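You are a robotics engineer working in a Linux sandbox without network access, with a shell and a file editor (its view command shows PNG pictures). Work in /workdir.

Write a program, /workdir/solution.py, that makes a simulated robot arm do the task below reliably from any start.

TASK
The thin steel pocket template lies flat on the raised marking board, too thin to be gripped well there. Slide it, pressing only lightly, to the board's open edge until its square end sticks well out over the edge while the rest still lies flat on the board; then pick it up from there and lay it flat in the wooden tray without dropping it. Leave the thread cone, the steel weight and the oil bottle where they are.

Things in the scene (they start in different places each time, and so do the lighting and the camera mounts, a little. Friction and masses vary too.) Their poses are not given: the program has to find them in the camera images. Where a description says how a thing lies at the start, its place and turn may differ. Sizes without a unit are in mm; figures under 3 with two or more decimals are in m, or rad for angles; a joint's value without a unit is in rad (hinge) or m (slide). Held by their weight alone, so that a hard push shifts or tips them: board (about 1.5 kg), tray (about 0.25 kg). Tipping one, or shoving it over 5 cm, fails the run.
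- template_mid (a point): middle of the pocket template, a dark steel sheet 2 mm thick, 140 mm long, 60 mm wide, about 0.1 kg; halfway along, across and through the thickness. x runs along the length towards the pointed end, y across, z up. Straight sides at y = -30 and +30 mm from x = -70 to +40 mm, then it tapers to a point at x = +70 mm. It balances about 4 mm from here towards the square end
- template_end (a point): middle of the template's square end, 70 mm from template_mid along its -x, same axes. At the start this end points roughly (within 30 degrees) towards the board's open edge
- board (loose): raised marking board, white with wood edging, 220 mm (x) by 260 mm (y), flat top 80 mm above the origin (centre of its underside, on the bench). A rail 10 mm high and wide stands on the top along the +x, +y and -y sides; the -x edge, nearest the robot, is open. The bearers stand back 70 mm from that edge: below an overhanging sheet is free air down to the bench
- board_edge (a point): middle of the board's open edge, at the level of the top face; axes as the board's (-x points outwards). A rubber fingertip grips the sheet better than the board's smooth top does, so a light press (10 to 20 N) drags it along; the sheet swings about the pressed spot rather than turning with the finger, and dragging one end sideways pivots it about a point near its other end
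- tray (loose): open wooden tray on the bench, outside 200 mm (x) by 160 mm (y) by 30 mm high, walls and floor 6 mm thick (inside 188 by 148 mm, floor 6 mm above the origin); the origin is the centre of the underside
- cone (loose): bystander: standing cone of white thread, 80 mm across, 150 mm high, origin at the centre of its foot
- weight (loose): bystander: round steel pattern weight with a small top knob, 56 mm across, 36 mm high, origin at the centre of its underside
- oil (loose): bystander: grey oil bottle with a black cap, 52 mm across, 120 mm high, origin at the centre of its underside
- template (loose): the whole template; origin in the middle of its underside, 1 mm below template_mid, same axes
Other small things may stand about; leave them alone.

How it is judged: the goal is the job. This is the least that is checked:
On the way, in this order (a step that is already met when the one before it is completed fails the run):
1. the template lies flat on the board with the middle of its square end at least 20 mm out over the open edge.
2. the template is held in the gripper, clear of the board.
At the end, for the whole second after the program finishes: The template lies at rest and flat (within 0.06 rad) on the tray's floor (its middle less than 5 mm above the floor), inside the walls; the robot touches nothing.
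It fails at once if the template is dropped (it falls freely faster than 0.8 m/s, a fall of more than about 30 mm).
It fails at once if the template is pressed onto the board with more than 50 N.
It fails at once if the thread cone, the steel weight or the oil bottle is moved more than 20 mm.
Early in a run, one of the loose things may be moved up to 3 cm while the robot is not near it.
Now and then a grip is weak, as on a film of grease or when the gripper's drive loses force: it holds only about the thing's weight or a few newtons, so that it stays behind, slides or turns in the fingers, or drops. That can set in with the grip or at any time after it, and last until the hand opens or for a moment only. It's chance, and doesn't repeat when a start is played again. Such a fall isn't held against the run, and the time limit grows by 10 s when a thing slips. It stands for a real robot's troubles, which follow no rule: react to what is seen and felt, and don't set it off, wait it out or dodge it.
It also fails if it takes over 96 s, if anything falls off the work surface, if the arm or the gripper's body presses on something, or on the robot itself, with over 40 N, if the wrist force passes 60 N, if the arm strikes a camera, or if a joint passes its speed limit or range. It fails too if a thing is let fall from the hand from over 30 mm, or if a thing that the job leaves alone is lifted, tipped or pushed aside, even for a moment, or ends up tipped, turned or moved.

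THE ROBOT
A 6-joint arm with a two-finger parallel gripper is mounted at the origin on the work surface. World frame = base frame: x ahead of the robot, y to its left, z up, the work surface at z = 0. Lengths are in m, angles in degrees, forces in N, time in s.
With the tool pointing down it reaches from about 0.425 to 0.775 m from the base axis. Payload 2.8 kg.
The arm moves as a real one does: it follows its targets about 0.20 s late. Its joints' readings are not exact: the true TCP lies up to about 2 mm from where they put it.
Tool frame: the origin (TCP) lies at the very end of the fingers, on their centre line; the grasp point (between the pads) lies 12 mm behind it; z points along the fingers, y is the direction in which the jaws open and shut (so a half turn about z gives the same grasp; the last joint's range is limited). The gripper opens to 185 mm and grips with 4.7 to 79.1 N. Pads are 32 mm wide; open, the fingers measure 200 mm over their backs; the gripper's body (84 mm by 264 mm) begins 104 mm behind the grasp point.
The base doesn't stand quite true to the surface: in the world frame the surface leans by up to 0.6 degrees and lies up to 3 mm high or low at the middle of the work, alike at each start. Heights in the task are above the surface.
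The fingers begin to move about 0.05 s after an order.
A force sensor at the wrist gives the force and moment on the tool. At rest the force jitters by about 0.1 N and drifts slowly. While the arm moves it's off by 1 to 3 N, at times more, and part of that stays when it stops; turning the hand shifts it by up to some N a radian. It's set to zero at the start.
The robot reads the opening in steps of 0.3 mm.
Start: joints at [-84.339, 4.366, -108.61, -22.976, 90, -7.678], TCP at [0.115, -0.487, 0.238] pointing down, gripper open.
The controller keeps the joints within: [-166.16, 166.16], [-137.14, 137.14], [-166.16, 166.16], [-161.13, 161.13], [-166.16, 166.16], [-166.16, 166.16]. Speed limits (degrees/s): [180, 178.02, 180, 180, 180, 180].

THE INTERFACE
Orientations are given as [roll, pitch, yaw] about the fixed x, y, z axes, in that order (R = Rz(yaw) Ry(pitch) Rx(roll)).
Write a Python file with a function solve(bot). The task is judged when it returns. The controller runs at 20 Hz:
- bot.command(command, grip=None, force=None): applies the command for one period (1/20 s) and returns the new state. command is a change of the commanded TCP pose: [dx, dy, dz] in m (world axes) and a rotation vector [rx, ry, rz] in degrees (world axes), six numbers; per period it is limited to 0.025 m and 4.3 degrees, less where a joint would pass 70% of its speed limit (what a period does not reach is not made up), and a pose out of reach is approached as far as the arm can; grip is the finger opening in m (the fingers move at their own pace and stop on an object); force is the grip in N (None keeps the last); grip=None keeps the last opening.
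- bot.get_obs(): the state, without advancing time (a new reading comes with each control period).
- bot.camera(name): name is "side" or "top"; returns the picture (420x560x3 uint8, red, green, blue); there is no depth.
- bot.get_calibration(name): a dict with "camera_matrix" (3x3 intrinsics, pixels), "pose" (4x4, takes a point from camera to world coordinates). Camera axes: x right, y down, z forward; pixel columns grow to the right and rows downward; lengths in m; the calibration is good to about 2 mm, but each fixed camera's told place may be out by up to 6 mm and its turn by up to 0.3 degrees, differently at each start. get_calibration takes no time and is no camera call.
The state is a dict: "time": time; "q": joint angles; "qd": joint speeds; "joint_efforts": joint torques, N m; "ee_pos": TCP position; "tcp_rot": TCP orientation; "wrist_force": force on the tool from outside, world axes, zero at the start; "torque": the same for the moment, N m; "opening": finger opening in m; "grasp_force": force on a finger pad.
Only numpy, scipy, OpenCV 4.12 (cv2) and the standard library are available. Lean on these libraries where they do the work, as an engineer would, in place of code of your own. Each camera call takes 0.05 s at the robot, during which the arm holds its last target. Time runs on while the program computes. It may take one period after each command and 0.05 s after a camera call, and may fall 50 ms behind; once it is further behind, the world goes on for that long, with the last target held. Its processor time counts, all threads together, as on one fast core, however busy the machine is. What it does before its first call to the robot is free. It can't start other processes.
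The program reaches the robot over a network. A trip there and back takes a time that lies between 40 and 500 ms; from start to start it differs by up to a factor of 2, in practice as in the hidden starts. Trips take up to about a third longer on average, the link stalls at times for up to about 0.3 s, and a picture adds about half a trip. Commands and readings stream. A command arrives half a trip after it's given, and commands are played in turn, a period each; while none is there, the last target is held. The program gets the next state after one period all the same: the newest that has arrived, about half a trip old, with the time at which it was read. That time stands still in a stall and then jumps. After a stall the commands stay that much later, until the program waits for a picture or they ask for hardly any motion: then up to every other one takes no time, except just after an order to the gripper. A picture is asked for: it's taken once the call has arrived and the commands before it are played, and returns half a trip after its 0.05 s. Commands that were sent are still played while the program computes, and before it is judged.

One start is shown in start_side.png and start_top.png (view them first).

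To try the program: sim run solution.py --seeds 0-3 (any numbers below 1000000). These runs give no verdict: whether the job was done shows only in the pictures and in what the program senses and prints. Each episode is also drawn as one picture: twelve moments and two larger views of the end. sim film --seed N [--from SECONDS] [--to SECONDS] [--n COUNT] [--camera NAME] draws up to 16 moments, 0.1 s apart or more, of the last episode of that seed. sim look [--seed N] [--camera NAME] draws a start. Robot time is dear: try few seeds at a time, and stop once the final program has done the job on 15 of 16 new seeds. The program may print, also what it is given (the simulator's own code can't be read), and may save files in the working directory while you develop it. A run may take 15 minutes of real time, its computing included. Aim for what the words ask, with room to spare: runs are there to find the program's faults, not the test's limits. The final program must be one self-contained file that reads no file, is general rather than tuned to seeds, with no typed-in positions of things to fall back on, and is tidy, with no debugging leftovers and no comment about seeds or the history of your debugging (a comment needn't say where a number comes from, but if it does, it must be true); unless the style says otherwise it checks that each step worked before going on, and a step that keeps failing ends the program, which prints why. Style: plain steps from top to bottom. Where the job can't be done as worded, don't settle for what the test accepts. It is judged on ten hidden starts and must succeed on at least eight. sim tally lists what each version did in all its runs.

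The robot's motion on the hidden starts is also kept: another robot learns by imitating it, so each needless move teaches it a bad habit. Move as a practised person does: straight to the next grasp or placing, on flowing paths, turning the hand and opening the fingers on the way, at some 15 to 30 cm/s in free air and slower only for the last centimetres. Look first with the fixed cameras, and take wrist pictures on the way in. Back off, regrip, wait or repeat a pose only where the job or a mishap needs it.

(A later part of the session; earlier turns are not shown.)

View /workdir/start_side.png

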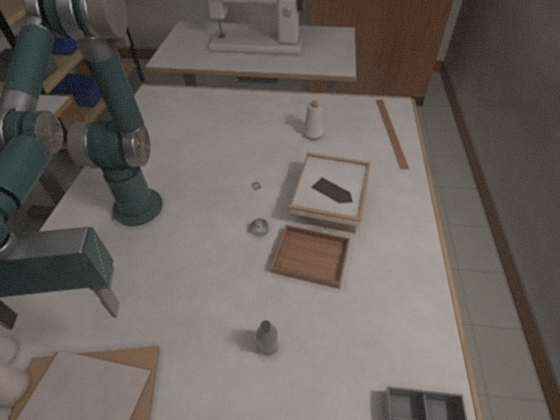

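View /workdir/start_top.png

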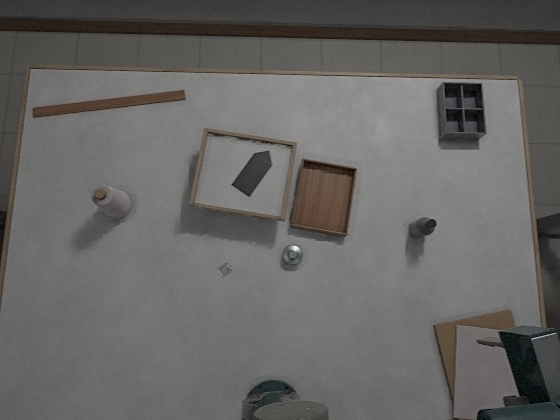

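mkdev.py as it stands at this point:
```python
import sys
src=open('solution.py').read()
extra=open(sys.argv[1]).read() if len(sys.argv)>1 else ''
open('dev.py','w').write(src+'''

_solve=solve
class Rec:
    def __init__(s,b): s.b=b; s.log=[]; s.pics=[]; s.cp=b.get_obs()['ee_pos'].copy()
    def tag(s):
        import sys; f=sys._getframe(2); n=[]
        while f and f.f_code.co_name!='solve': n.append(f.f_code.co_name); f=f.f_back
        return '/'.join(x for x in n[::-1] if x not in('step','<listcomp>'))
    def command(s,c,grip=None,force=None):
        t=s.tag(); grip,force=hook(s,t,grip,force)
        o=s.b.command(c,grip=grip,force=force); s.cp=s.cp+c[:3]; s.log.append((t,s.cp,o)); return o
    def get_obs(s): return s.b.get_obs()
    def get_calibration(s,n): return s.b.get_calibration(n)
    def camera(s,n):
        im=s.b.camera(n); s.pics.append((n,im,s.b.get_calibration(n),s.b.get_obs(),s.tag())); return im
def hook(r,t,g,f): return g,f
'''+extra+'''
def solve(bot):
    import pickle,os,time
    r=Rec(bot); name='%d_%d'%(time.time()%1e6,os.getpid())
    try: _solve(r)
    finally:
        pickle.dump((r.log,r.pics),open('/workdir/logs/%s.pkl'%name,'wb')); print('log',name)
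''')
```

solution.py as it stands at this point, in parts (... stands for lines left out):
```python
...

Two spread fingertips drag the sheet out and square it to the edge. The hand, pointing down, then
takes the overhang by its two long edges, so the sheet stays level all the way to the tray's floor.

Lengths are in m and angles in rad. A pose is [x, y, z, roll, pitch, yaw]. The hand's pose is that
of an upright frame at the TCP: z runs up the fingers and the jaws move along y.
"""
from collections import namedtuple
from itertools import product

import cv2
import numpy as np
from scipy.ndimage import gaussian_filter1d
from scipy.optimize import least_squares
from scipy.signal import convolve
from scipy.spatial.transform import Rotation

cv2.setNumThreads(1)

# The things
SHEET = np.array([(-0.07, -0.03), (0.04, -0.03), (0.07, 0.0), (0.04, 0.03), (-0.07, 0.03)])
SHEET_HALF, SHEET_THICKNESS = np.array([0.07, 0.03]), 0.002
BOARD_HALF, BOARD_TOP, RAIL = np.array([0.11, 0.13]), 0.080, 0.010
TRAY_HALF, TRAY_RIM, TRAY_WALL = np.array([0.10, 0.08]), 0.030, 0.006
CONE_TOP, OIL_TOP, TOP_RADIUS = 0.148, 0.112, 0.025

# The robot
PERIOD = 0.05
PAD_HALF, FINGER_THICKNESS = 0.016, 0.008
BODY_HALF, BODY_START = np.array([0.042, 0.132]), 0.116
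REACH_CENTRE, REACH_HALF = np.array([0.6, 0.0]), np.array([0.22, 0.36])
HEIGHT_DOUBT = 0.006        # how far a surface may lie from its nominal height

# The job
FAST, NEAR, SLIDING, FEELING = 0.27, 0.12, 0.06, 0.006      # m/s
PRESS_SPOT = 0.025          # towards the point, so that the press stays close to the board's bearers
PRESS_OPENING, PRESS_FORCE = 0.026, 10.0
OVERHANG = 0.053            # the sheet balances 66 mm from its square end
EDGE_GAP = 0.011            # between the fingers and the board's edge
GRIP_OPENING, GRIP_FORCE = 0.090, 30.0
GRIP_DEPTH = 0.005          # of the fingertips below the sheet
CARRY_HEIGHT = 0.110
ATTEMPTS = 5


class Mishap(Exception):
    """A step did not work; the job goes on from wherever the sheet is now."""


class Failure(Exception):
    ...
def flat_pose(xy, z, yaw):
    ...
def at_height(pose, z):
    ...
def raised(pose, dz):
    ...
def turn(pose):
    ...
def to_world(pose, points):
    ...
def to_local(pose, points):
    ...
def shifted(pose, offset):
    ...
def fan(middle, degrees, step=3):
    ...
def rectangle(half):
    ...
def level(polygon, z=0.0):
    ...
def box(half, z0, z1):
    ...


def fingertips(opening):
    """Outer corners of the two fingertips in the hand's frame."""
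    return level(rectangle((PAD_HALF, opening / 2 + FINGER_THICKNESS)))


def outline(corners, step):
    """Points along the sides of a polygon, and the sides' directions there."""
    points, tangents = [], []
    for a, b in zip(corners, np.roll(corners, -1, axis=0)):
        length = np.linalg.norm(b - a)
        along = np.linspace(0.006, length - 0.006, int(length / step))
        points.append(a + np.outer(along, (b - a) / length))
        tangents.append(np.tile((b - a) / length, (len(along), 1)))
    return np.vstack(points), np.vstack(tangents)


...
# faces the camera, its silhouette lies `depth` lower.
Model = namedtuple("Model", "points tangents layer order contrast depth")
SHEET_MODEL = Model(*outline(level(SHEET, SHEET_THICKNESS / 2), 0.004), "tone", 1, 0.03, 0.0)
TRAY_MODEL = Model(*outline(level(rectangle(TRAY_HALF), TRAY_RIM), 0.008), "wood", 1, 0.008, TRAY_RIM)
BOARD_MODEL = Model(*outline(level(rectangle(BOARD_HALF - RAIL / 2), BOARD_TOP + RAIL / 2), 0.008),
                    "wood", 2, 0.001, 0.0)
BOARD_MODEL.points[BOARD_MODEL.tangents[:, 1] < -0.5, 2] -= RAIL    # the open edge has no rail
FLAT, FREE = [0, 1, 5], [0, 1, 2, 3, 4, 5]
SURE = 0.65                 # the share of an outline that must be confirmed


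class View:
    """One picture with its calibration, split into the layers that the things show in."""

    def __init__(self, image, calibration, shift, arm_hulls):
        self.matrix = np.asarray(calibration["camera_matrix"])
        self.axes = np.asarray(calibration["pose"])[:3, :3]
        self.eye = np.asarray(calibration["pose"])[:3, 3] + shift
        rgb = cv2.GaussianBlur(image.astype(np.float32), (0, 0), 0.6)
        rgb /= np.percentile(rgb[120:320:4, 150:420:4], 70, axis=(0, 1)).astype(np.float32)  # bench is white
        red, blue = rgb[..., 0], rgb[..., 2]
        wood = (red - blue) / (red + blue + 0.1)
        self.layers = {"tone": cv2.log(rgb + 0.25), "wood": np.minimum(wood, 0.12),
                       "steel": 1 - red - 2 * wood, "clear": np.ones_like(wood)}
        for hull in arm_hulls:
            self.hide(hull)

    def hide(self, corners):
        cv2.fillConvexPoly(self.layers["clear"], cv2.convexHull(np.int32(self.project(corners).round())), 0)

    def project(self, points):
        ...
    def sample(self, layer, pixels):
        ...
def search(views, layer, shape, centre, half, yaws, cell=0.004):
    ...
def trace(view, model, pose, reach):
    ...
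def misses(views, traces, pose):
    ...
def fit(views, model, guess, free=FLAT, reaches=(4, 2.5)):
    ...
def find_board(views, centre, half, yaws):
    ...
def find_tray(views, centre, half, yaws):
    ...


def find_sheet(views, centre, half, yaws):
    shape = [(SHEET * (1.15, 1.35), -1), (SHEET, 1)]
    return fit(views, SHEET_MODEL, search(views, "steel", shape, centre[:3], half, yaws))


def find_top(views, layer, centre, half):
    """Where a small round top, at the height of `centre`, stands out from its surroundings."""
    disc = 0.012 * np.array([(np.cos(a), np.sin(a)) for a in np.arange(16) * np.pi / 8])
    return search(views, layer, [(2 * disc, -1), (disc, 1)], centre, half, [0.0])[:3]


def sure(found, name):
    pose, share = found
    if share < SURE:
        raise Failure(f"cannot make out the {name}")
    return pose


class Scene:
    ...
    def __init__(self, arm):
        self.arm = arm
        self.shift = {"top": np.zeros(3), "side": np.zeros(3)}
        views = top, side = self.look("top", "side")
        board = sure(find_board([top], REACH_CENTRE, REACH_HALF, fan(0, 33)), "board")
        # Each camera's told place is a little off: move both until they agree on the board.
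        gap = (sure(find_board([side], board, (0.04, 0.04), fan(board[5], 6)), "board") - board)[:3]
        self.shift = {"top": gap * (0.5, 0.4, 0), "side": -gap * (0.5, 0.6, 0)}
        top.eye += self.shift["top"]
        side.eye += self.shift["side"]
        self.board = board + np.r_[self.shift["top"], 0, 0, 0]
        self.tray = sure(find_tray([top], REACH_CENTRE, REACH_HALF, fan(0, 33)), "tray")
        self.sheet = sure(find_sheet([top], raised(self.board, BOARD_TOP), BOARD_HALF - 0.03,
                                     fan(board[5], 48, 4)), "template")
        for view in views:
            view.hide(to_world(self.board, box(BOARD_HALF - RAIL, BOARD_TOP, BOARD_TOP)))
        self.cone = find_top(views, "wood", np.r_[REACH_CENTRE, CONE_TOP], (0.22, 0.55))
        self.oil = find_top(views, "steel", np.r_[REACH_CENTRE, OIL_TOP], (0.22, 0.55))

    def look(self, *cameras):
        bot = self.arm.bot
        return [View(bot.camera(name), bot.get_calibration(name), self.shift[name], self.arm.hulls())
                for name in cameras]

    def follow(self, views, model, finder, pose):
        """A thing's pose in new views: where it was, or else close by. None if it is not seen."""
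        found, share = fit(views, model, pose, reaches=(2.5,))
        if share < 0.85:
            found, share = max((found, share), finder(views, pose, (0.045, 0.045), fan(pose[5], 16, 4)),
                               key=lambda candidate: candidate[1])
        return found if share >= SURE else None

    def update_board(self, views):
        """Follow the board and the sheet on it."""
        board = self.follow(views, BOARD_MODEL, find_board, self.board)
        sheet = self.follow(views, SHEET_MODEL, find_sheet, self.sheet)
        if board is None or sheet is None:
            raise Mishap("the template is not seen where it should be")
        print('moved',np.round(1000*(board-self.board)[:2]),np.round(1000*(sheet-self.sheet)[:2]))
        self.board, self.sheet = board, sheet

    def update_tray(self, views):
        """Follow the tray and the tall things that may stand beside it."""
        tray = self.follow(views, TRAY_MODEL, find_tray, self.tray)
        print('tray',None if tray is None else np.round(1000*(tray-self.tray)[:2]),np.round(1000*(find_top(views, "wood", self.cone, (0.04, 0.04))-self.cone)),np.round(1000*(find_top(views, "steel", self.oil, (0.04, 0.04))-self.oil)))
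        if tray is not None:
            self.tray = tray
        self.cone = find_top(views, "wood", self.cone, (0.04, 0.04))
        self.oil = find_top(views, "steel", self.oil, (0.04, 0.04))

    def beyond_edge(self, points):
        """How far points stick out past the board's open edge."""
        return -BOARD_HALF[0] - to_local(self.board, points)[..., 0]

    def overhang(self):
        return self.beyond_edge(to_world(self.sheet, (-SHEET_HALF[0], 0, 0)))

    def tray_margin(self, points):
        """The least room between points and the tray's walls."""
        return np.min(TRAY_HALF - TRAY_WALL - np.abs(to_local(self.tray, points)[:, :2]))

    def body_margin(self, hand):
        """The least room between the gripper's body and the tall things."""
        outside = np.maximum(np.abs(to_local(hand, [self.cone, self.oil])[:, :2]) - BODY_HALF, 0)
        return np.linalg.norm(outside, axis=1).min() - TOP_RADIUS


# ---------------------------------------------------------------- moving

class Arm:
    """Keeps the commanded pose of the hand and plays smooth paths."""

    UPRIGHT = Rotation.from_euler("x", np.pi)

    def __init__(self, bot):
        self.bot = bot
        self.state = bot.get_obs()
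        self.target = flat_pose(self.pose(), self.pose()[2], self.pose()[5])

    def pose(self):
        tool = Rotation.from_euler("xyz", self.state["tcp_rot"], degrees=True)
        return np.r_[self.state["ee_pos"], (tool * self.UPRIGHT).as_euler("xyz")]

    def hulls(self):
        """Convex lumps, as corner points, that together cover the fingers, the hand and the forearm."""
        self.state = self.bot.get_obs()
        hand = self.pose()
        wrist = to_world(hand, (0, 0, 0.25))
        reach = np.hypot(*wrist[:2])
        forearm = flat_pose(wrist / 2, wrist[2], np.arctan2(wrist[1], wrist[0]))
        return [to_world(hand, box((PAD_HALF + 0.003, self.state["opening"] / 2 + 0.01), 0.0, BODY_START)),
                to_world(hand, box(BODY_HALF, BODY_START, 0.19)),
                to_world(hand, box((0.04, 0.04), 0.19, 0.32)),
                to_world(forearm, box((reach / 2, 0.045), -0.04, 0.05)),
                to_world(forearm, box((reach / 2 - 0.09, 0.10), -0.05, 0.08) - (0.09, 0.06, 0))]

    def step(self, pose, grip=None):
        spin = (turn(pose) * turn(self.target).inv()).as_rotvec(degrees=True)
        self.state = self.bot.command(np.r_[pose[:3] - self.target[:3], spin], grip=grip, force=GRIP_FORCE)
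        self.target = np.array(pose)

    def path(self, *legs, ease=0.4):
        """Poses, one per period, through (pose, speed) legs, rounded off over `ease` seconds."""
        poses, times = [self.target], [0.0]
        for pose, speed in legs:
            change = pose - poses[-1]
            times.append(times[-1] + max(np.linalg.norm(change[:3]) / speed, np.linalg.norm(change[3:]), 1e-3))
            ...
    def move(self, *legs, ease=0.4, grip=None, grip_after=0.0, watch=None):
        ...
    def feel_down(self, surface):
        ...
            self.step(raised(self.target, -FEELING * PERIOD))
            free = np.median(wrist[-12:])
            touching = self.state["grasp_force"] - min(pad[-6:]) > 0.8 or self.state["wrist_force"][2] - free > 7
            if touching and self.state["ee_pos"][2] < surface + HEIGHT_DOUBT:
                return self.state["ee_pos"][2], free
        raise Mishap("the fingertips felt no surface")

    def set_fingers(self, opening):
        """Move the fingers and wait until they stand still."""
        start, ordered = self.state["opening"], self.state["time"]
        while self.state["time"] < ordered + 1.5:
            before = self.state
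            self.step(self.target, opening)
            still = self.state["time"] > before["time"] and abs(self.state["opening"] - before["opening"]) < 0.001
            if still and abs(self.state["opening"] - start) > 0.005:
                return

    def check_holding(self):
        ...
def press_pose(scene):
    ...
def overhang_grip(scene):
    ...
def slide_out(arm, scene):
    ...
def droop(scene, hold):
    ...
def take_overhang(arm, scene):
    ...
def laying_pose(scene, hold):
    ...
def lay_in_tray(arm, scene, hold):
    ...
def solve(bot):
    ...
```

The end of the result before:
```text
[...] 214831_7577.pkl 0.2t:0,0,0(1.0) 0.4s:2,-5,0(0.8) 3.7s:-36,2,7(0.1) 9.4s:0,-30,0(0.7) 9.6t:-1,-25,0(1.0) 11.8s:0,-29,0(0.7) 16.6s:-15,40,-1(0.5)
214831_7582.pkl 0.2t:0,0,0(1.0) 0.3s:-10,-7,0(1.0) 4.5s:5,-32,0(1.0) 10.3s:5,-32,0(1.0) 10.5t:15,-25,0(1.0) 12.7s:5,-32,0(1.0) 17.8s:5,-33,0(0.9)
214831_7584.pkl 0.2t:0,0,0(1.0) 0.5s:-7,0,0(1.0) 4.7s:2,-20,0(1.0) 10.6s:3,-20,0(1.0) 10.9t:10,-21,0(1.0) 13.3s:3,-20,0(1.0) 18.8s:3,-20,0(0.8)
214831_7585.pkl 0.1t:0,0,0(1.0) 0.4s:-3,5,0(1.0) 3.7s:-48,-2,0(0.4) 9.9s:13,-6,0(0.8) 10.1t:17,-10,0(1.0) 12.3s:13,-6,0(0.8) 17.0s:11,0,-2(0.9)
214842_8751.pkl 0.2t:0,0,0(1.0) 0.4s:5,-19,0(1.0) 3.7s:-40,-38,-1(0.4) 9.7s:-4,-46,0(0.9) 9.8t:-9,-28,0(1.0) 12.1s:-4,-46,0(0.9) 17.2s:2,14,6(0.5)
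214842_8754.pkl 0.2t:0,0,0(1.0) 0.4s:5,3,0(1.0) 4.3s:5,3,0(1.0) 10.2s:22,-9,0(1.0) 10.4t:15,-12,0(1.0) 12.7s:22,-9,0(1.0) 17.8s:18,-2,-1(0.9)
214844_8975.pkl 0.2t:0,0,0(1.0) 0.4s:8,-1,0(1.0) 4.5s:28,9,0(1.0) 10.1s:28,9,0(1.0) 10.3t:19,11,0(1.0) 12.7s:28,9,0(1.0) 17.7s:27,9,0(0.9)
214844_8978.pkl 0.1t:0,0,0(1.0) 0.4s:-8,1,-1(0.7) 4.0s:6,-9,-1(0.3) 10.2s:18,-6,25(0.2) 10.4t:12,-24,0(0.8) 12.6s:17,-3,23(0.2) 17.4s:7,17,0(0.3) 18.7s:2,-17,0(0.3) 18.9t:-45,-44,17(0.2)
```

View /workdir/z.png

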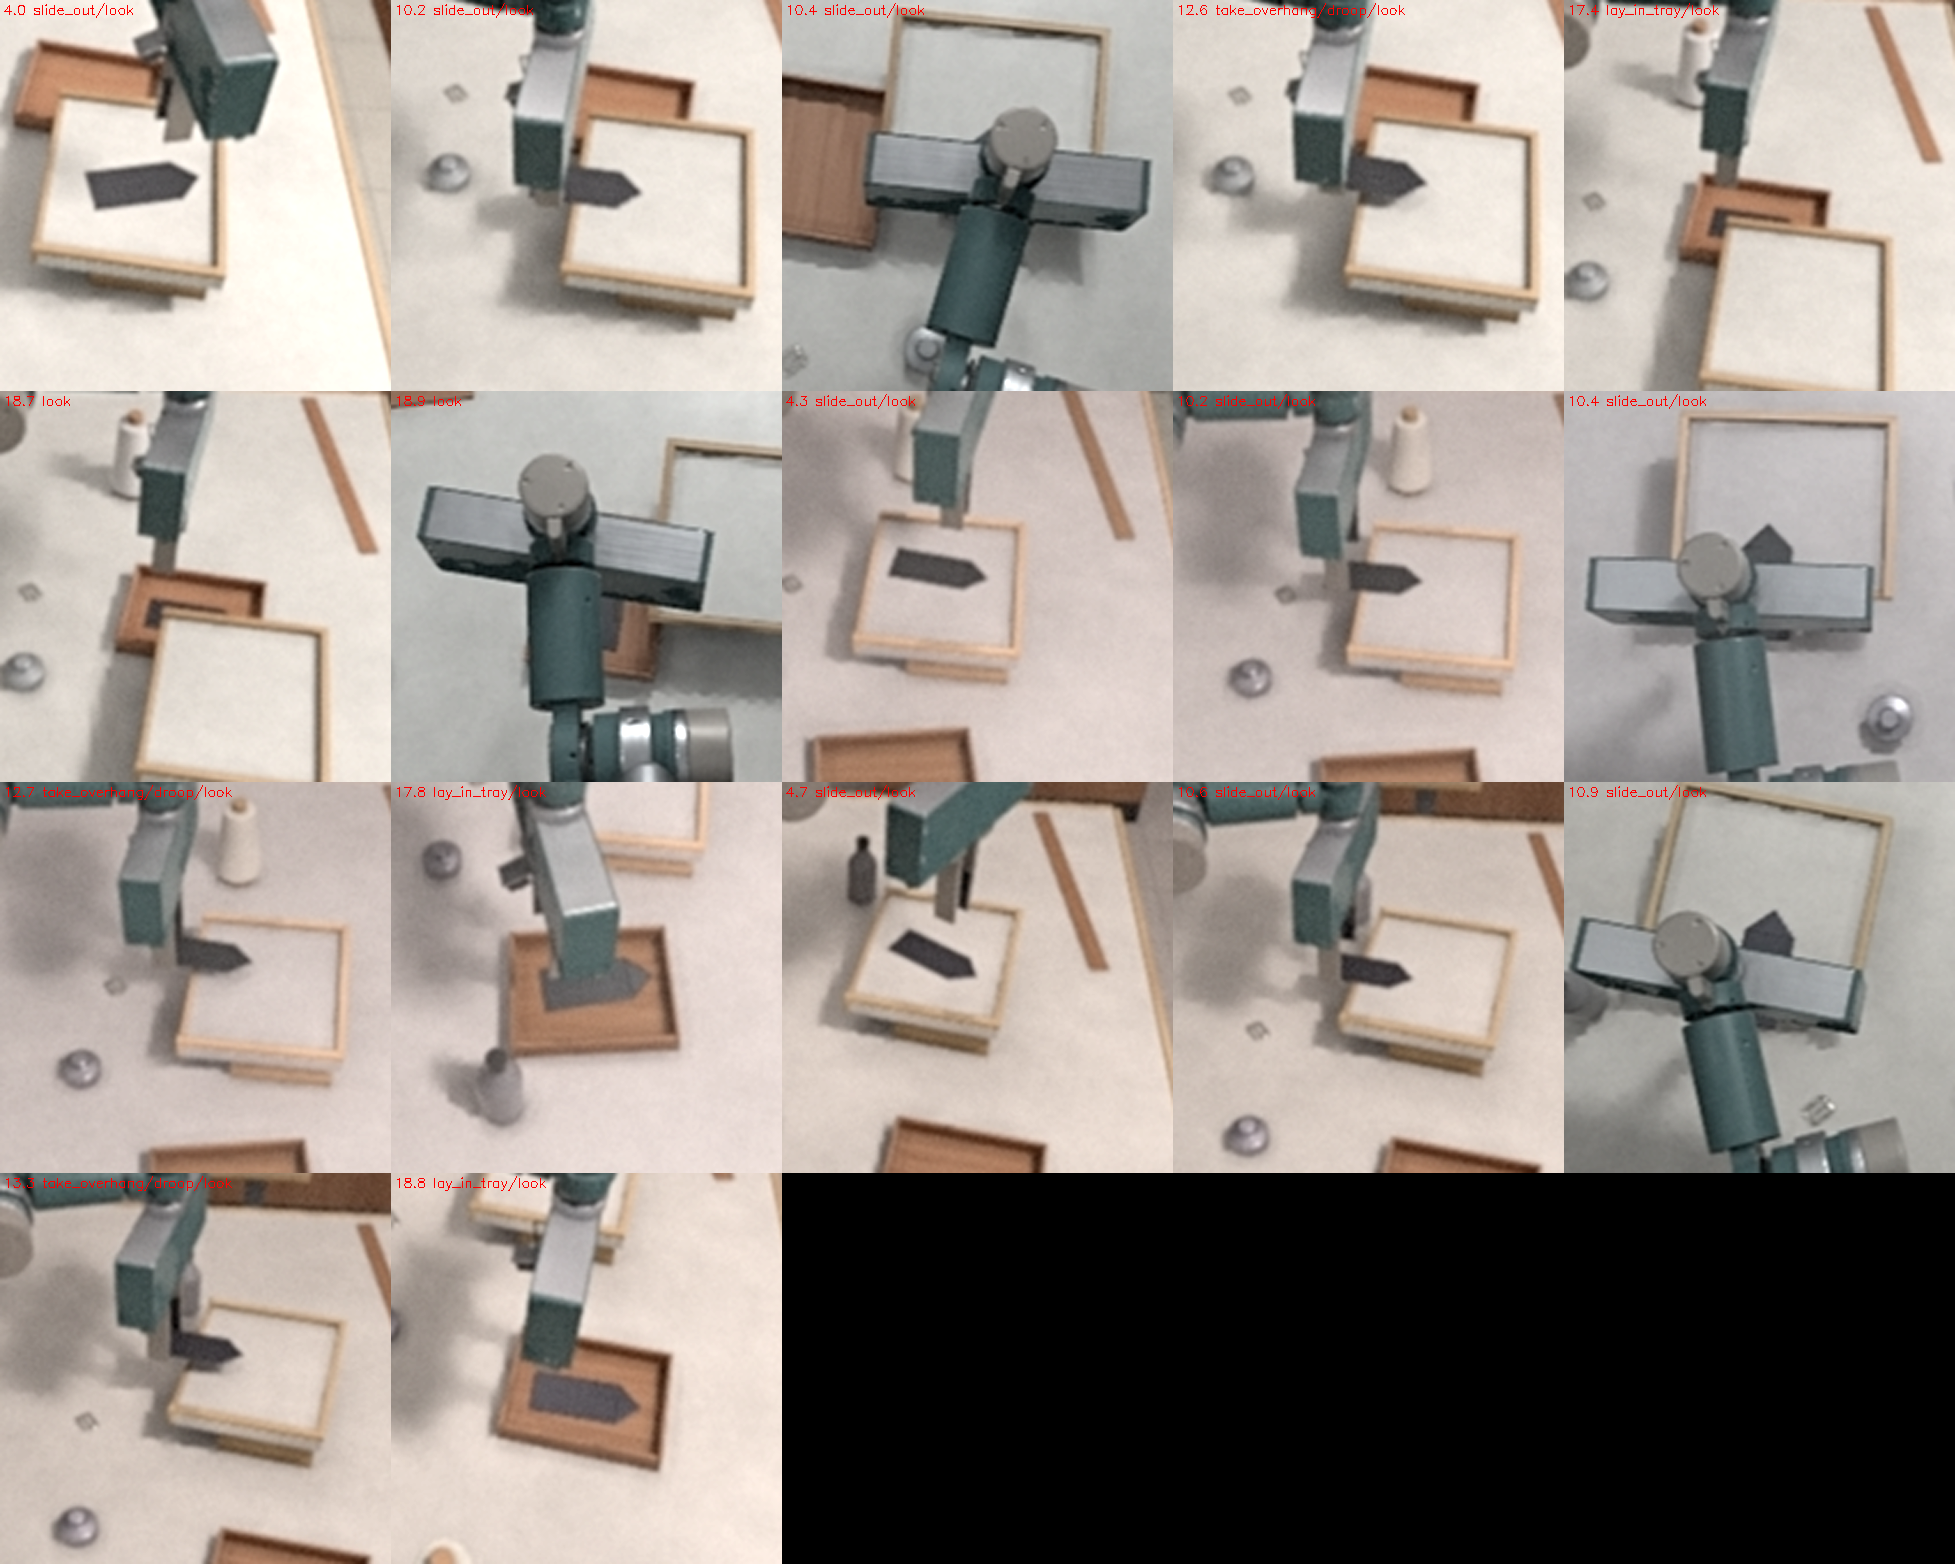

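```bash
cd /workdir; python3 - <<'E'
s=open('solution.py').read()
s=s.replace("import least_squares","import least_squares, linprog")
s=s.replace("CONE_TOP, OIL_TOP, TOP_RADIUS = 0.148, 0.112, 0.025\n","CONE_TOP, OIL_TOP, TOP_RADIUS = 0.148, 0.112, 0.025     # heights and size of their upper parts\nWEIGHT_RADIUS, WEIGHT_HEIGHT = 0.028, 0.036\n")
s=s.replace("SHEET_HALF, SHEET_THICKNESS = np.array([0.07, 0.03]), 0.002","SHEET_HALF, SHEET_THICKNESS, SHEET_BALANCE = np.array([0.07, 0.03]), 0.002, -0.004")
s=s.replace("CARRY_HEIGHT = 0.110\n","CARRY_HEIGHT, CLEAR_HEIGHT = 0.115, 0.20\n")
s=s.replace("HEIGHT_DOUBT = 0.006 ","REACH_MIN = 0.425\nHEIGHT_DOUBT = 0.006 ")
s=s.replace("FLAT, FREE = [0, 1, 5], [0, 1, 2, 3, 4, 5]","FLAT = [0, 1, 5]            # the entries of a pose that are free on a level surface")
s=s.replace("from collections import namedtuple\n","from collections import namedtuple\nfrom copy import deepcopy\n")
s=s.replace('''        for hull in arm_hulls:
            self.hide(hull)

    def hide(self, corners):
        cv2.fillConvexPoly(self.layers["clear"], cv2.convexHull(np.int32(self.project(corners).round())), 0)
''','''
    def without(self, *hulls):
        """The same view, blind behind some convex lumps that are given by their corners."""
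        view, clear = copy(self), self.layers["clear"].copy()
        for corners in hulls:
            cv2.fillConvexPoly(clear, cv2.convexHull(np.int32(self.project(corners).round())), 0)
        view.layers = {**self.layers, "clear": clear}
        return view
''').replace("deepcopy","copy").replace("shift, arm_hulls):","shift):")
s=s.replace('''def find_top(views, layer, centre, half):
    """Where a small round top, at the height of `centre`, stands out from its surroundings."""
    disc = 0.012 * np.array([(np.cos(a), np.sin(a)) for a in np.arange(16) * np.pi / 8])
    return search(views, layer, [(2 * disc, -1), (disc, 1)], centre, half, [0.0])[:3]
''','''def find_disc(views, layer, centre, half, radius=0.012):
    """Where something round, at the height of `centre`, stands out from its surroundings."""
    circle = np.array([(np.cos(a), np.sin(a)) for a in np.arange(16) * np.pi / 8])
    shape = [((radius + 0.012) * circle, -1), (radius * circle, 1)]
    return search(views, layer, shape, centre, half, [0.0])[:3]
''')
a=s.index("        self.tray = sure(find_tray"); b=s.index("# ---------------------------------------------------------------- moving")
s=s[:a]+'''        self.sheet = sure(find_sheet([top], raised(self.board, BOARD_TOP), BOARD_HALF - 0.03,
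                                     fan(board[5], 48, 4)), "template")
        views = self.past_board(views)
        self.tray = sure(find_tray(views[:1], REACH_CENTRE, REACH_HALF, fan(0, 33)), "tray")
        self.cone = find_disc(views, "wood", np.r_[REACH_CENTRE, CONE_TOP], (0.22, 0.55))
        self.oil = find_disc(views, "steel", np.r_[REACH_CENTRE, OIL_TOP], (0.22, 0.55))
        self.height_error = 0.0     # of the surfaces, as felt by the fingertips

    def look(self, *cameras):
        bot = self.arm.bot
        return [View(bot.camera(name), bot.get_calibration(name), self.shift[name]).without(*self.arm.hulls())
                for name in cameras]

    def past_board(self, views):
        """The views without what the board hides."""
        slab = to_world(self.board, box(BOARD_HALF + 0.003, BOARD_TOP - 0.015, BOARD_TOP + RAIL))
        return [view.without(slab) for view in views]

    def update_board(self, views):
        """Follow the board and the sheet that lies on it."""
        board = follow(views, BOARD_MODEL, find_board, self.board)
        sheet = follow(views, SHEET_MODEL, find_sheet, self.sheet)
        if board is None or sheet is None:
            raise Mishap("the template is not seen on the board")
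        self.board, self.sheet = board, sheet

    def update_tray(self, views):
        """Follow the tray and the tall things that may stand beside it."""
        views = self.past_board(views)
        tray = follow(views, TRAY_MODEL, find_tray, self.tray)
        if tray is None:
            raise Mishap("the tray is not seen")
        self.tray = tray
        self.cone = find_disc(views, "wood", self.cone, (0.04, 0.04))
        self.oil = find_disc(views, "steel", self.oil, (0.04, 0.04))

    def search_sheet(self):
        """Find the sheet wherever it has come to rest, on the board's level or below it."""
        views = top, _ = self.look("top", "side")
        self.board = sure(find_board(views, self.board, (0.05, 0.05), fan(self.board[5], 15)), "board")
        self.tray = sure(find_tray(self.past_board(views), self.tray, (0.06, 0.06), fan(self.tray[5], 21)), "tray")
        bottle = flat_pose(self.oil, 0.0, 0.0)
        top = top.without(to_world(bottle, box((0.03, 0.03), 0.0, OIL_TOP)))
        fits = []
        for height, seen in ((BOARD_TOP, [top, views[1]]), (TRAY_WALL, self.past_board([top, views[1]]))):
            pose, _ = find_sheet(seen[:1], np.r_[REACH_CENTRE - (0.05, 0), height], REACH_HALF, fan(0, 180, 5))
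            for _ in range(4):
                pose, _ = fit(seen[:1], SHEET_MODEL, self.settled(pose, top.eye, height == BOARD_TOP))
            fits.append(fit(seen, SHEET_MODEL, pose, reaches=(2.5,)))
        print([(np.round(p * (1000, 1000, 1000, 57, 57, 57)), round(float(q), 2)) for p, q in fits])
        pose, share = max(fits, key=lambda found: found[1])
        if share < 0.5:
            raise Failure("cannot find the template")
        self.sheet = pose

    def ground(self, points, with_board=True):
        """Height of the bench, the tray or the board under each point."""
        inset = np.min(TRAY_HALF - np.abs(to_local(self.tray, points)[:, :2]), axis=1)
        height = np.select([inset > TRAY_WALL, inset > 0], [TRAY_WALL, TRAY_RIM])
        if with_board:
            x, y, _ = to_local(self.board, points).T
            inset = np.minimum(BOARD_HALF[0] - x, BOARD_HALF[1] - np.abs(y))
            inset[x < -BOARD_HALF[0]] = -1
            height = np.select([inset > RAIL, inset > 0], [BOARD_TOP, BOARD_TOP + RAIL], height)
        return height

    def settled(self, pose, eye, with_board):
        """The pose, on the same line of sight, in which the sheet's balance point lies lowest."""
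        grid = np.mgrid[-0.066:0.067:0.003, -0.027:0.028:0.003].reshape(2, -1).T
        grid = grid[grid[:, 0] + np.abs(grid[:, 1]) < 0.067]
        plane = np.c_[np.ones(len(grid)), grid]
        ground = self.ground(to_world(pose, level(grid)), with_board)
        z, along, across = linprog((1, SHEET_BALANCE, 0), -plane, -ground,
                                   bounds=[(0, None), (-0.85, 0.85), (-0.85, 0.85)]).x
        middle = eye + (pose[:3] - eye) * (z - eye[2]) / (pose[2] - eye[2])
        return np.r_[middle, np.arcsin(across), -np.arcsin(along), pose[5]]

    def lies_flat_at(self, height):
        return abs(self.sheet[2] - height) < 0.003 and np.abs(self.sheet[3:5]).max() < 0.03

    def beyond_edge(self, points):
        """How far points stick out past the board's open edge."""
        return -BOARD_HALF[0] - to_local(self.board, points)[..., 0]

    def tray_margin(self, points):
        """The least room between points and the tray's walls, or the board where it overhangs them."""
        walls = np.min(TRAY_HALF - TRAY_WALL - np.abs(to_local(self.tray, points)[:, :2]))
        return min(walls, distance_to_box(self.board, BOARD_HALF, points).min())

    def body_margin(self, hand):
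        """The least room between the gripper's body and the tall things."""
        return distance_to_box(hand, BODY_HALF, [self.cone, self.oil]).min() - TOP_RADIUS


'''+s[b:]
s=s.replace('''def outline(corners''','''def distance_to_box(pose, half, points):
    """Level distances from points to a rectangle."""
    return np.linalg.norm(np.maximum(np.abs(to_local(pose, points)[:, :2]) - half, 0), axis=1)


def outline(corners''')
s=s.replace('''def sure(found''','''def follow(views, model, finder, pose):
    """A thing's pose in new views: where it was, or else close by. None if it is not seen."""
    found, share = fit(views, model, pose, reaches=(2.5,))
    if share < 0.85:
        found, share = max((found, share), finder(views, pose, (0.045, 0.045), fan(pose[5], 16, 4)),
                           key=lambda candidate: candidate[1])
    return found if share >= SURE else None


def sure(found''')
a=s.index("    def set_fingers")
s=s[:a]+'''    def drag(self, goal, free_force, profile=lambda pose: 0.0):
        """Move to a level goal, pressing down lightly. `profile` gives the surface's rise on the way."""
        base = self.target[2]
        for pose in self.path((at_height(goal, base), SLIDING), ease=0.6):
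            excess = self.state["wrist_force"][2] - free_force - PRESS_FORCE
            if excess > 20:
                raise Mishap("the press grew too hard")
            base += np.clip(1.2e-5 * excess, -1e-4, 3e-4)
            self.step(at_height(pose, base + profile(pose)))

    def set_fingers(self, opening):
        """Move the fingers and wait until they stand still."""
        start, ordered = self.state["opening"], self.state["time"]
        while self.state["time"] < ordered + 1.5:
            before = self.state
            self.step(self.target, opening)
            still = self.state["time"] > before["time"] and abs(self.state["opening"] - before["opening"]) < 0.001
            if still and abs(self.state["opening"] - start) > 0.005:
                return

    def holding(self):
        return abs(self.state["opening"] - 2 * SHEET_HALF[1]) < 0.005 and self.state["grasp_force"] > 0

    def check_holding(self):
        if not self.holding():
            raise Mishap("the template is not between the fingers")


# ---------------------------------------------------------------- the steps

def press_pose(scene):
    return shifted(scene.sheet, (PRESS_SPOT, 0, SHEET_THICKNESS))


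def overhang_grip(scene):
    """Hand pose across the overhang, as far along the sheet as the board's edge lets the fingers go."""
    sheet = scene.sheet
    room = scene.beyond_edge(to_world(sheet, fingertips(GRIP_OPENING))).min() - EDGE_GAP
    return shifted(sheet, (room / np.cos(sheet[5] - scene.board[5]), 0, -GRIP_DEPTH))


def can_grip_overhang(scene):
    """Whether the sheet is about square to the edge, with most of a pad's width sticking out."""
    square = np.cos(scene.sheet[5] - scene.board[5]) > 0.9
    return square and to_local(overhang_grip(scene), scene.sheet[:3])[0] < SHEET_HALF[0] - 0.006


def slide_out(arm, scene):
    """Drag the sheet to the open edge, and end with the open hand above the overhang."""
    arm.move((raised(press_pose(scene), 0.10), FAST), ease=0.6, grip=PRESS_OPENING)
    scene.update_board(scene.look("side"))
    press = press_pose(scene)
    arm.move((raised(press, 0.025), FAST), (raised(press, HEIGHT_DOUBT), NEAR))
    height, free_force = arm.feel_down(press[2])
    scene.height_error = height - press[2]

    across = np.clip(to_local(scene.board, press[:3])[1], -0.06, 0.06)
    scene.sheet = shifted(scene.board, (SHEET_HALF[0] - BOARD_HALF[0] - OVERHANG, across, BOARD_TOP))
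    arm.step(at_height(arm.target, height - 0.0012))
    arm.drag(press_pose(scene), free_force)

    arm.move((raised(arm.target, 0.018), NEAR), (at_height(overhang_grip(scene), height + 0.016), NEAR),
             grip=GRIP_OPENING, grip_after=0.45)
    views = scene.look("side", "top")
    scene.update_board(views)
    scene.update_tray(views)
    overhang = scene.beyond_edge(to_world(scene.sheet, (-SHEET_HALF[0], 0, 0)))
    print(f"the square end sticks out {1000 * overhang:.0f} mm")
    if not can_grip_overhang(scene):
        raise Mishap("the overhang is too short or too skew to grip")


def hangs_down(scene, hold):
    """Whether the side camera sees the held sheet turned down in the fingers."""
    views = scene.look("side")
    hand = scene.arm.pose()
    fits = [fit(views, SHEET_MODEL, shifted(hand + (0, 0, 0, 0, pitch, 0), hold), [0, 1, 4])
            for pitch in np.radians([0, 12, 24])]
    print([(round(np.degrees(p[4])), round(float(s), 2)) for p, s in fits])
    pose, share = max(fits, key=lambda found: found[1])
    return share >= SURE and pose[4] - hand[4] > np.radians(9)


def take_overhang(arm, scene):
    """Grip the overhang and lift the sheet off the board. Returns the sheet's middle in the hand's frame."""
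    grip = overhang_grip(scene)
    hold = to_local(grip, scene.sheet[:3])
    grip = raised(grip, scene.height_error - 0.001)
    arm.move((raised(grip, 0.018), FAST), (grip, NEAR / 2), grip=GRIP_OPENING)
    arm.set_fingers(SQUEEZE)
    arm.check_holding()
    arm.move((at_height(grip, CARRY_HEIGHT), NEAR), watch=arm.check_holding)
    turned = hangs_down(scene, hold)
    arm.check_holding()
    if turned:
        arm.move((grip, NEAR / 2))
        arm.set_fingers(GRIP_OPENING)
        raise Mishap("the template turned in the fingers and was put back")
    return hold


def laying_pose(scene, hold):
    """Hand pose on the tray's floor with the most room for the sheet, the fingers and the gripper's body."""
    best_room, best = -np.inf, None
    for across, yaw in product(np.linspace(-0.024, 0.024, 5), fan(0, 20, 10)):
        sheet = shifted(scene.tray, (0, across, TRAY_WALL)) + (0, 0, 0, 0, 0, yaw)
        hand = shifted(sheet, (-hold[0], 0, 0))
        inside = np.vstack([to_world(sheet, level(rectangle(SHEET_HALF))),
                            to_world(hand, fingertips(RELEASE_OPENING))])
        room = min(scene.tray_margin(inside), scene.body_margin(hand)) - 0.1 * abs(across)
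        if room > best_room:
            best_room, best = room, hand
    if best_room < 0:
        raise Failure("no room for the hand at the tray")
    return raised(best, scene.height_error)


def lay_in_tray(arm, scene, hold):
    """Carry the sheet to the tray, lower it to the floor and let go."""
    hand = laying_pose(scene, hold)
    hand[4] = 0.7 * hold[2] / (hold[0] + SHEET_HALF[0])     # the point comes down with the fingertips
    way = np.linspace(arm.target, at_height(hand, arm.target[2]), 20)
    near_board = distance_to_box(scene.board, BOARD_HALF, way[:, :3] + (hold[0], 0, 0)) < 0.075
    past_board = way[np.flatnonzero(near_board).max(initial=0)]
    arm.move((past_board, FAST), (raised(hand, 0.055), FAST), (raised(hand, 0.02), NEAR),
             (raised(hand, 0.003), NEAR / 2), watch=arm.check_holding)
    height, _ = arm.feel_down(hand[2])
    arm.step(at_height(arm.target, height + 0.0003))
    arm.set_fingers(RELEASE_OPENING)
    scene.sheet = shifted(flat_pose(hand, TRAY_WALL, hand[5]), (hold[0], 0, 0))


def withdraw_and_check(arm, scene):
    """Take the hand up and back out of the cameras' way, and see that the sheet lies in the tray."""
    up = flat_pose(arm.target, 0.06, arm.target[5])
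    radius = np.hypot(*up[:2])
    back = flat_pose(up[:2] * max(radius - 0.12, REACH_MIN) / radius, 0.14, up[5])
    arm.move((up, 0.2), (back, FAST))
    views = scene.past_board(scene.look("side", "top"))
    sheet = follow(views, SHEET_MODEL, find_sheet, scene.sheet)
    if sheet is None or scene.tray_margin(to_world(sheet, level(SHEET))) < 0.005:
        raise Mishap("the template is not seen well inside the tray")
    print(f"{1000 * scene.tray_margin(to_world(sheet, level(SHEET))):.0f} mm from the nearest wall")
    scene.sheet = sheet


# ---------------------------------------------------------------- after a mishap

def look_again(arm, scene):
    """Lift the empty hand and find the sheet: still on the board, or else from further away."""
    here = arm.pose()
    arm.move((flat_pose(here, max(here[2], CARRY_HEIGHT), here[5]), NEAR))
    if scene.lies_flat_at(BOARD_TOP):
        sheet, share = fit(scene.look("side", "top"), SHEET_MODEL, scene.sheet)
        if share > 0.85 and scene.beyond_edge(sheet[:3]) < -0.005:
            scene.sheet = sheet
            return
    aside = flat_pose(0.46 * np.array([np.cos(0.85), np.sin(0.85)]), CLEAR_HEIGHT, 0.4)
    arm.move((at_height(arm.target, CLEAR_HEIGHT), FAST), (aside, FAST), (aside, FAST))
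    scene.search_sheet()


def upright(yaw):
    """The yaw, or its opposite, whichever keeps the hand facing forward."""
    return (yaw + np.pi / 2) % np.pi - np.pi / 2


def take_from_bench(arm, scene):
    """Pinch the fallen sheet by its long edges with the fingertips on the bench, and lift it."""
    sheet = flat_pose(scene.sheet, 0.0, upright(scene.sheet[5]))
    for along in (0.0, -0.015, 0.015, -0.03, 0.03):
        grip = shifted(sheet, (along, 0, scene.height_error))
        around, _ = outline(level(rectangle((PAD_HALF + 0.005, RELEASE_OPENING / 2 + FINGER_THICKNESS + 0.005))), 0.004)
        if not scene.ground(to_world(grip, around)).any() and scene.body_margin(grip) > 0:
            break
    else:
        raise Failure("the template lies where the fingers cannot get at it")
    arm.move((at_height(grip, CLEAR_HEIGHT), FAST), (raised(grip, 0.05), FAST), (raised(grip, 0.004), NEAR / 2),
             grip=RELEASE_OPENING + 0.004)
    height, _ = arm.feel_down(grip[2])
    arm.step(at_height(arm.target, height - 0.0005))
    arm.set_fingers(SQUEEZE)
    arm.check_holding()
    arm.move((raised(grip, 0.02), NEAR / 2), (at_height(grip, CARRY_HEIGHT), NEAR), watch=arm.check_holding)
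    return np.array([-along, 0.0, 0.0])


def solve(bot):
    arm = Arm(bot)
    try:
        scene = Scene(arm)
        for _ in range(ATTEMPTS):
            try:
                if scene.lies_flat_at(BOARD_TOP):
                    if not can_grip_overhang(scene):
                        slide_out(arm, scene)
                    hold = take_overhang(arm, scene)
                elif scene.lies_flat_at(0.0):
                    hold = take_from_bench(arm, scene)
                else:
                    raise Failure("leaning")
                lay_in_tray(arm, scene, hold)
                withdraw_and_check(arm, scene)
            except Mishap as mishap:
                print(f"{arm.state['time']:.1f} s: {mishap}")
                look_again(arm, scene)
            if scene.lies_flat_at(TRAY_WALL):
                print("done: the template lies in the tray")
                return
        raise Failure(f"{ATTEMPTS} attempts went wrong")
    except (Failure, Mishap) as failure:
        print(f"stopped: {failure}")
'''
s=s.replace("GRIP_OPENING, GRIP_FORCE = 0.090, 30.0","GRIP_OPENING, SQUEEZE, RELEASE_OPENING, GRIP_FORCE = 0.090, 0.040, 0.078, 30.0")
open('solution.py','w').write(s)
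E
cat > scan.py <<'E'
import pickle,sys,numpy as np,glob
for f in sorted(glob.glob('logs/*'))[-int(sys.argv[1]):]:
    log,pics=pickle.load(open(f,'rb'))
    H=[(t,o) for t,c,o in log if t.startswith(('take_overhang/move','lay_in_tray/move')) and o['opening']<.065]
    sl=[o['grasp_force']*2 for t,c,o in log if 'drag' in t]
    ly=[o['wrist_force'][2] for t,c,o in log if t=='lay_in_tray/feel_down']
    print(f[5:-4],'grip min %.1f'%min([o['grasp_force'] for t,o in H],default=-1),sorted({round(o['opening']*1000,1) for t,o in H})[-3:],'press %.1f..%.1f'%(min(sl[8:],default=0),max(sl,default=0)),'tip %.1f'%(np.ptp(ly[:-1]) if len(ly)>1 else -1),'feel',len(ly),'T %.1f'%log[-1][2]['time'])
E
python3 scan.py 10; python3 mkdev.py; sim run dev.py --seeds 27-42 | grep -v -e peaks -e drawn -e printed; python3 scan.py 16
```

```text
214755_5337 grip min 29.5 [59.6] press 0.0..0.0 tip 0.9 feel 20 T 17.7
214755_5338 grip min 10.1 [59.3, 59.6, 59.9] press 0.0..0.0 tip 4.5 feel 25 T 16.9
214831_7577 grip min 29.7 [59.6] press 0.0..0.0 tip 1.3 feel 18 T 16.3
214831_7582 grip min 29.7 [59.6] press 0.0..0.0 tip 0.8 feel 18 T 17.6
214831_7584 grip min 29.6 [59.6] press 0.0..0.0 tip 1.0 feel 19 T 18.3
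214831_7585 grip min 8.2 [59.3, 59.9] press 0.0..0.0 tip 1.0 feel 18 T 16.8
214842_8751 grip min 29.7 [59.6] press 0.0..0.0 tip 1.5 feel 18 T 16.9
214842_8754 grip min 29.3 [60.2] press 0.0..0.0 tip 0.9 feel 18 T 17.5
214844_8975 grip min 29.9 [59.3] press 0.0..0.0 tip 0.9 feel 19 T 17.5
214844_8978 grip min 14.2 [59.3, 59.6] press 0.0..0.0 tip 5.4 feel 20 T 18.4
seed 27: ran (18.9 s, 0.1 s of it while the program computed)
    the square end sticks out 54 mm
    [(-1, 0.83), (-1, 0.81), (33, 0.12)]
    21 mm from the nearest wall
    done: the template lies in the tray
    log 215053_15802
seed 28: ran (19.76 s, 0.09 s of it while the program computed)
    the square end sticks out 56 mm
    [(0, 0.91), (1, 0.94), (22, 0.41)]
    19 mm from the nearest wall
    done: the template lies in the tray
    log 215053_15807
seed 29: ran (22.92 s, 0.1 s of it while the program computed)
    the square end sticks out 53 mm
    12.6 s: the template is not between the fingers
    [(1, 0.83), (0, 0.84), (43, 0.4)]
    23 mm from the nearest wall
    done: the template lies in the tray
    log 215053_15803
seed 30: ran (22.58 s, 0.09 s of it while the program computed)
    the square end sticks out 55 mm
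    12.5 s: the template is not between the fingers
    [(2, 1.0), (1, 1.0), (24, 0.39)]
    23 mm from the nearest wall
    done: the template lies in the tray
    log 215053_15806
seed 31: ran (18.57 s, 0.08 s of it while the program computed)
    the square end sticks out 54 mm
    [(2, 0.94), (2, 0.96), (37, 0.52)]
    23 mm from the nearest wall
    done: the template lies in the tray
    log 215063_17128
seed 32: ran (18.32 s, 0.15 s of it while the program computed)
    the square end sticks out 52 mm
    [(6, 1.0), (5, 0.93), (40, 0.5)]
    16 mm from the nearest wall
    done: the template lies in the tray
    log 215064_17455
seed 33: ran (18.7 s, 0.1 s of it while the program computed)
    the square end sticks out 50 mm
    [(2, 0.96), (2, 0.93), (18, 0.32)]
    22 mm from the nearest wall
    done: the template lies in the tray
    log 215069_18553
seed 34: ran (21.2 s, 0.09 s of it while the program computed)
    the square end sticks out 54 mm
    [(0, 0.9), (0, 0.92), (29, 0.72)]
    22 mm from the nearest wall
    done: the template lies in the tray
    log 215070_18609
seed 35: ran (21.13 s, 0.11 s of it while the program computed)
    the square end sticks out 53 mm
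    11.6 s: the template is not between the fingers
    [(-3, 0.86), (-2, 0.89), (22, 0.23)]
    23 mm from the nearest wall
    done: the template lies in the tray
    log 215074_19378
seed 36: ran (19.88 s, 0.09 s of it while the program computed)
    the square end sticks out 53 mm
    [(1, 0.9), (1, 0.9), (35, 0.48)]
    23 mm from the nearest wall
    done: the template lies in the tray
    log 215078_20050
seed 37: ran (17.71 s, 0.08 s of it while the program computed)
    the square end sticks out 49 mm
    [(1, 0.98), (2, 0.96), (49, 0.54)]
    22 mm from the nearest wall
    done: the template lies in the tray
    log 215083_20606
seed 38: ran (19.26 s, 0.09 s of it while the program computed)
    the square end sticks out 57 mm
    [(6, 1.0), (5, 1.0), (8, 0.34)]
    20 mm from the nearest wall
    done: the template lies in the tray
    log 215083_20610
seed 39: ran (18.81 s, 0.08 s of it while the program computed)
    the square end sticks out 54 mm
    [(-2, 0.74), (-2, 0.74), (16, 0.55)]
    22 mm from the nearest wall
    done: the template lies in the tray
    log 215090_21445
seed 40: ran (18.75 s, 0.1 s of it while the program computed)
    the square end sticks out 50 mm
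    [(2, 0.96), (3, 0.98), (35, 0.46)]
    23 mm from the nearest wall
    done: the template lies in the tray
    log 215090_21457
seed 41: ran (20.78 s, 0.09 s of it while the program computed)
    the square end sticks out 55 mm
    [(5, 1.0), (5, 1.0), (19, 0.73)]
    20 mm from the nearest wall
    done: the template lies in the tray
    log 215094_21992
seed 42: ran (18.91 s, 0.08 s of it while the program computed)
    the square end sticks out 55 mm
    [(1, 0.89), (-3, 0.76), (11, 0.59)]
    20 mm from the nearest wall
    done: the template lies in the tray
    log 215096_22188
16 run
215053_15802 grip min 30.0 [59.3] press 11.5..16.9 tip 0.9 feel 17 T 17.0
215053_15803 grip min 0.0 [59.3, 59.6, 61.8] press 9.5..14.6 tip 0.6 feel 17 T 21.0
215053_15806 grip min 0.0 [59.6, 59.9, 61.8] press 11.1..14.5 tip 0.7 feel 19 T 20.7
215053_15807 grip min 29.7 [59.6] press 11.1..14.3 tip 0.6 feel 17 T 17.9
215063_17128 grip min 29.9 [59.3] press 11.6..15.2 tip 0.8 feel 18 T 16.8
215064_17455 grip min 29.0 [60.5] press 11.6..14.4 tip 0.7 feel 18 T 16.6
215069_18553 grip min 30.0 [59.3] press 11.6..14.4 tip 0.7 feel 21 T 16.8
215070_18609 grip min 29.9 [59.3] press 10.6..16.2 tip 1.3 feel 20 T 19.2
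215074_19378 grip min 0.0 [59.3, 59.9, 61.8] press 11.4..16.7 tip 0.7 feel 17 T 19.4
215078_20050 grip min 29.9 [59.3] press 11.2..14.8 tip 1.1 feel 18 T 17.9
215083_20606 grip min 30.0 [59.3] press 11.0..15.0 tip 0.6 feel 17 T 15.9
215083_20610 grip min 29.0 [60.5] press 11.5..15.9 tip 0.7 feel 17 T 17.3
215090_21445 grip min 30.0 [59.3] press 11.6..15.4 tip 0.8 feel 19 T 16.9
215090_21457 grip min 29.9 [59.3] press 9.8..14.1 tip 0.7 feel 18 T 16.9
215094_21992 grip min 29.4 [59.9] press 9.4..14.0 tip 0.8 feel 18 T 18.8
215096_22188 grip min 29.5 [59.9] press 9.5..14.7 tip 1.3 feel 16 T 16.9
```

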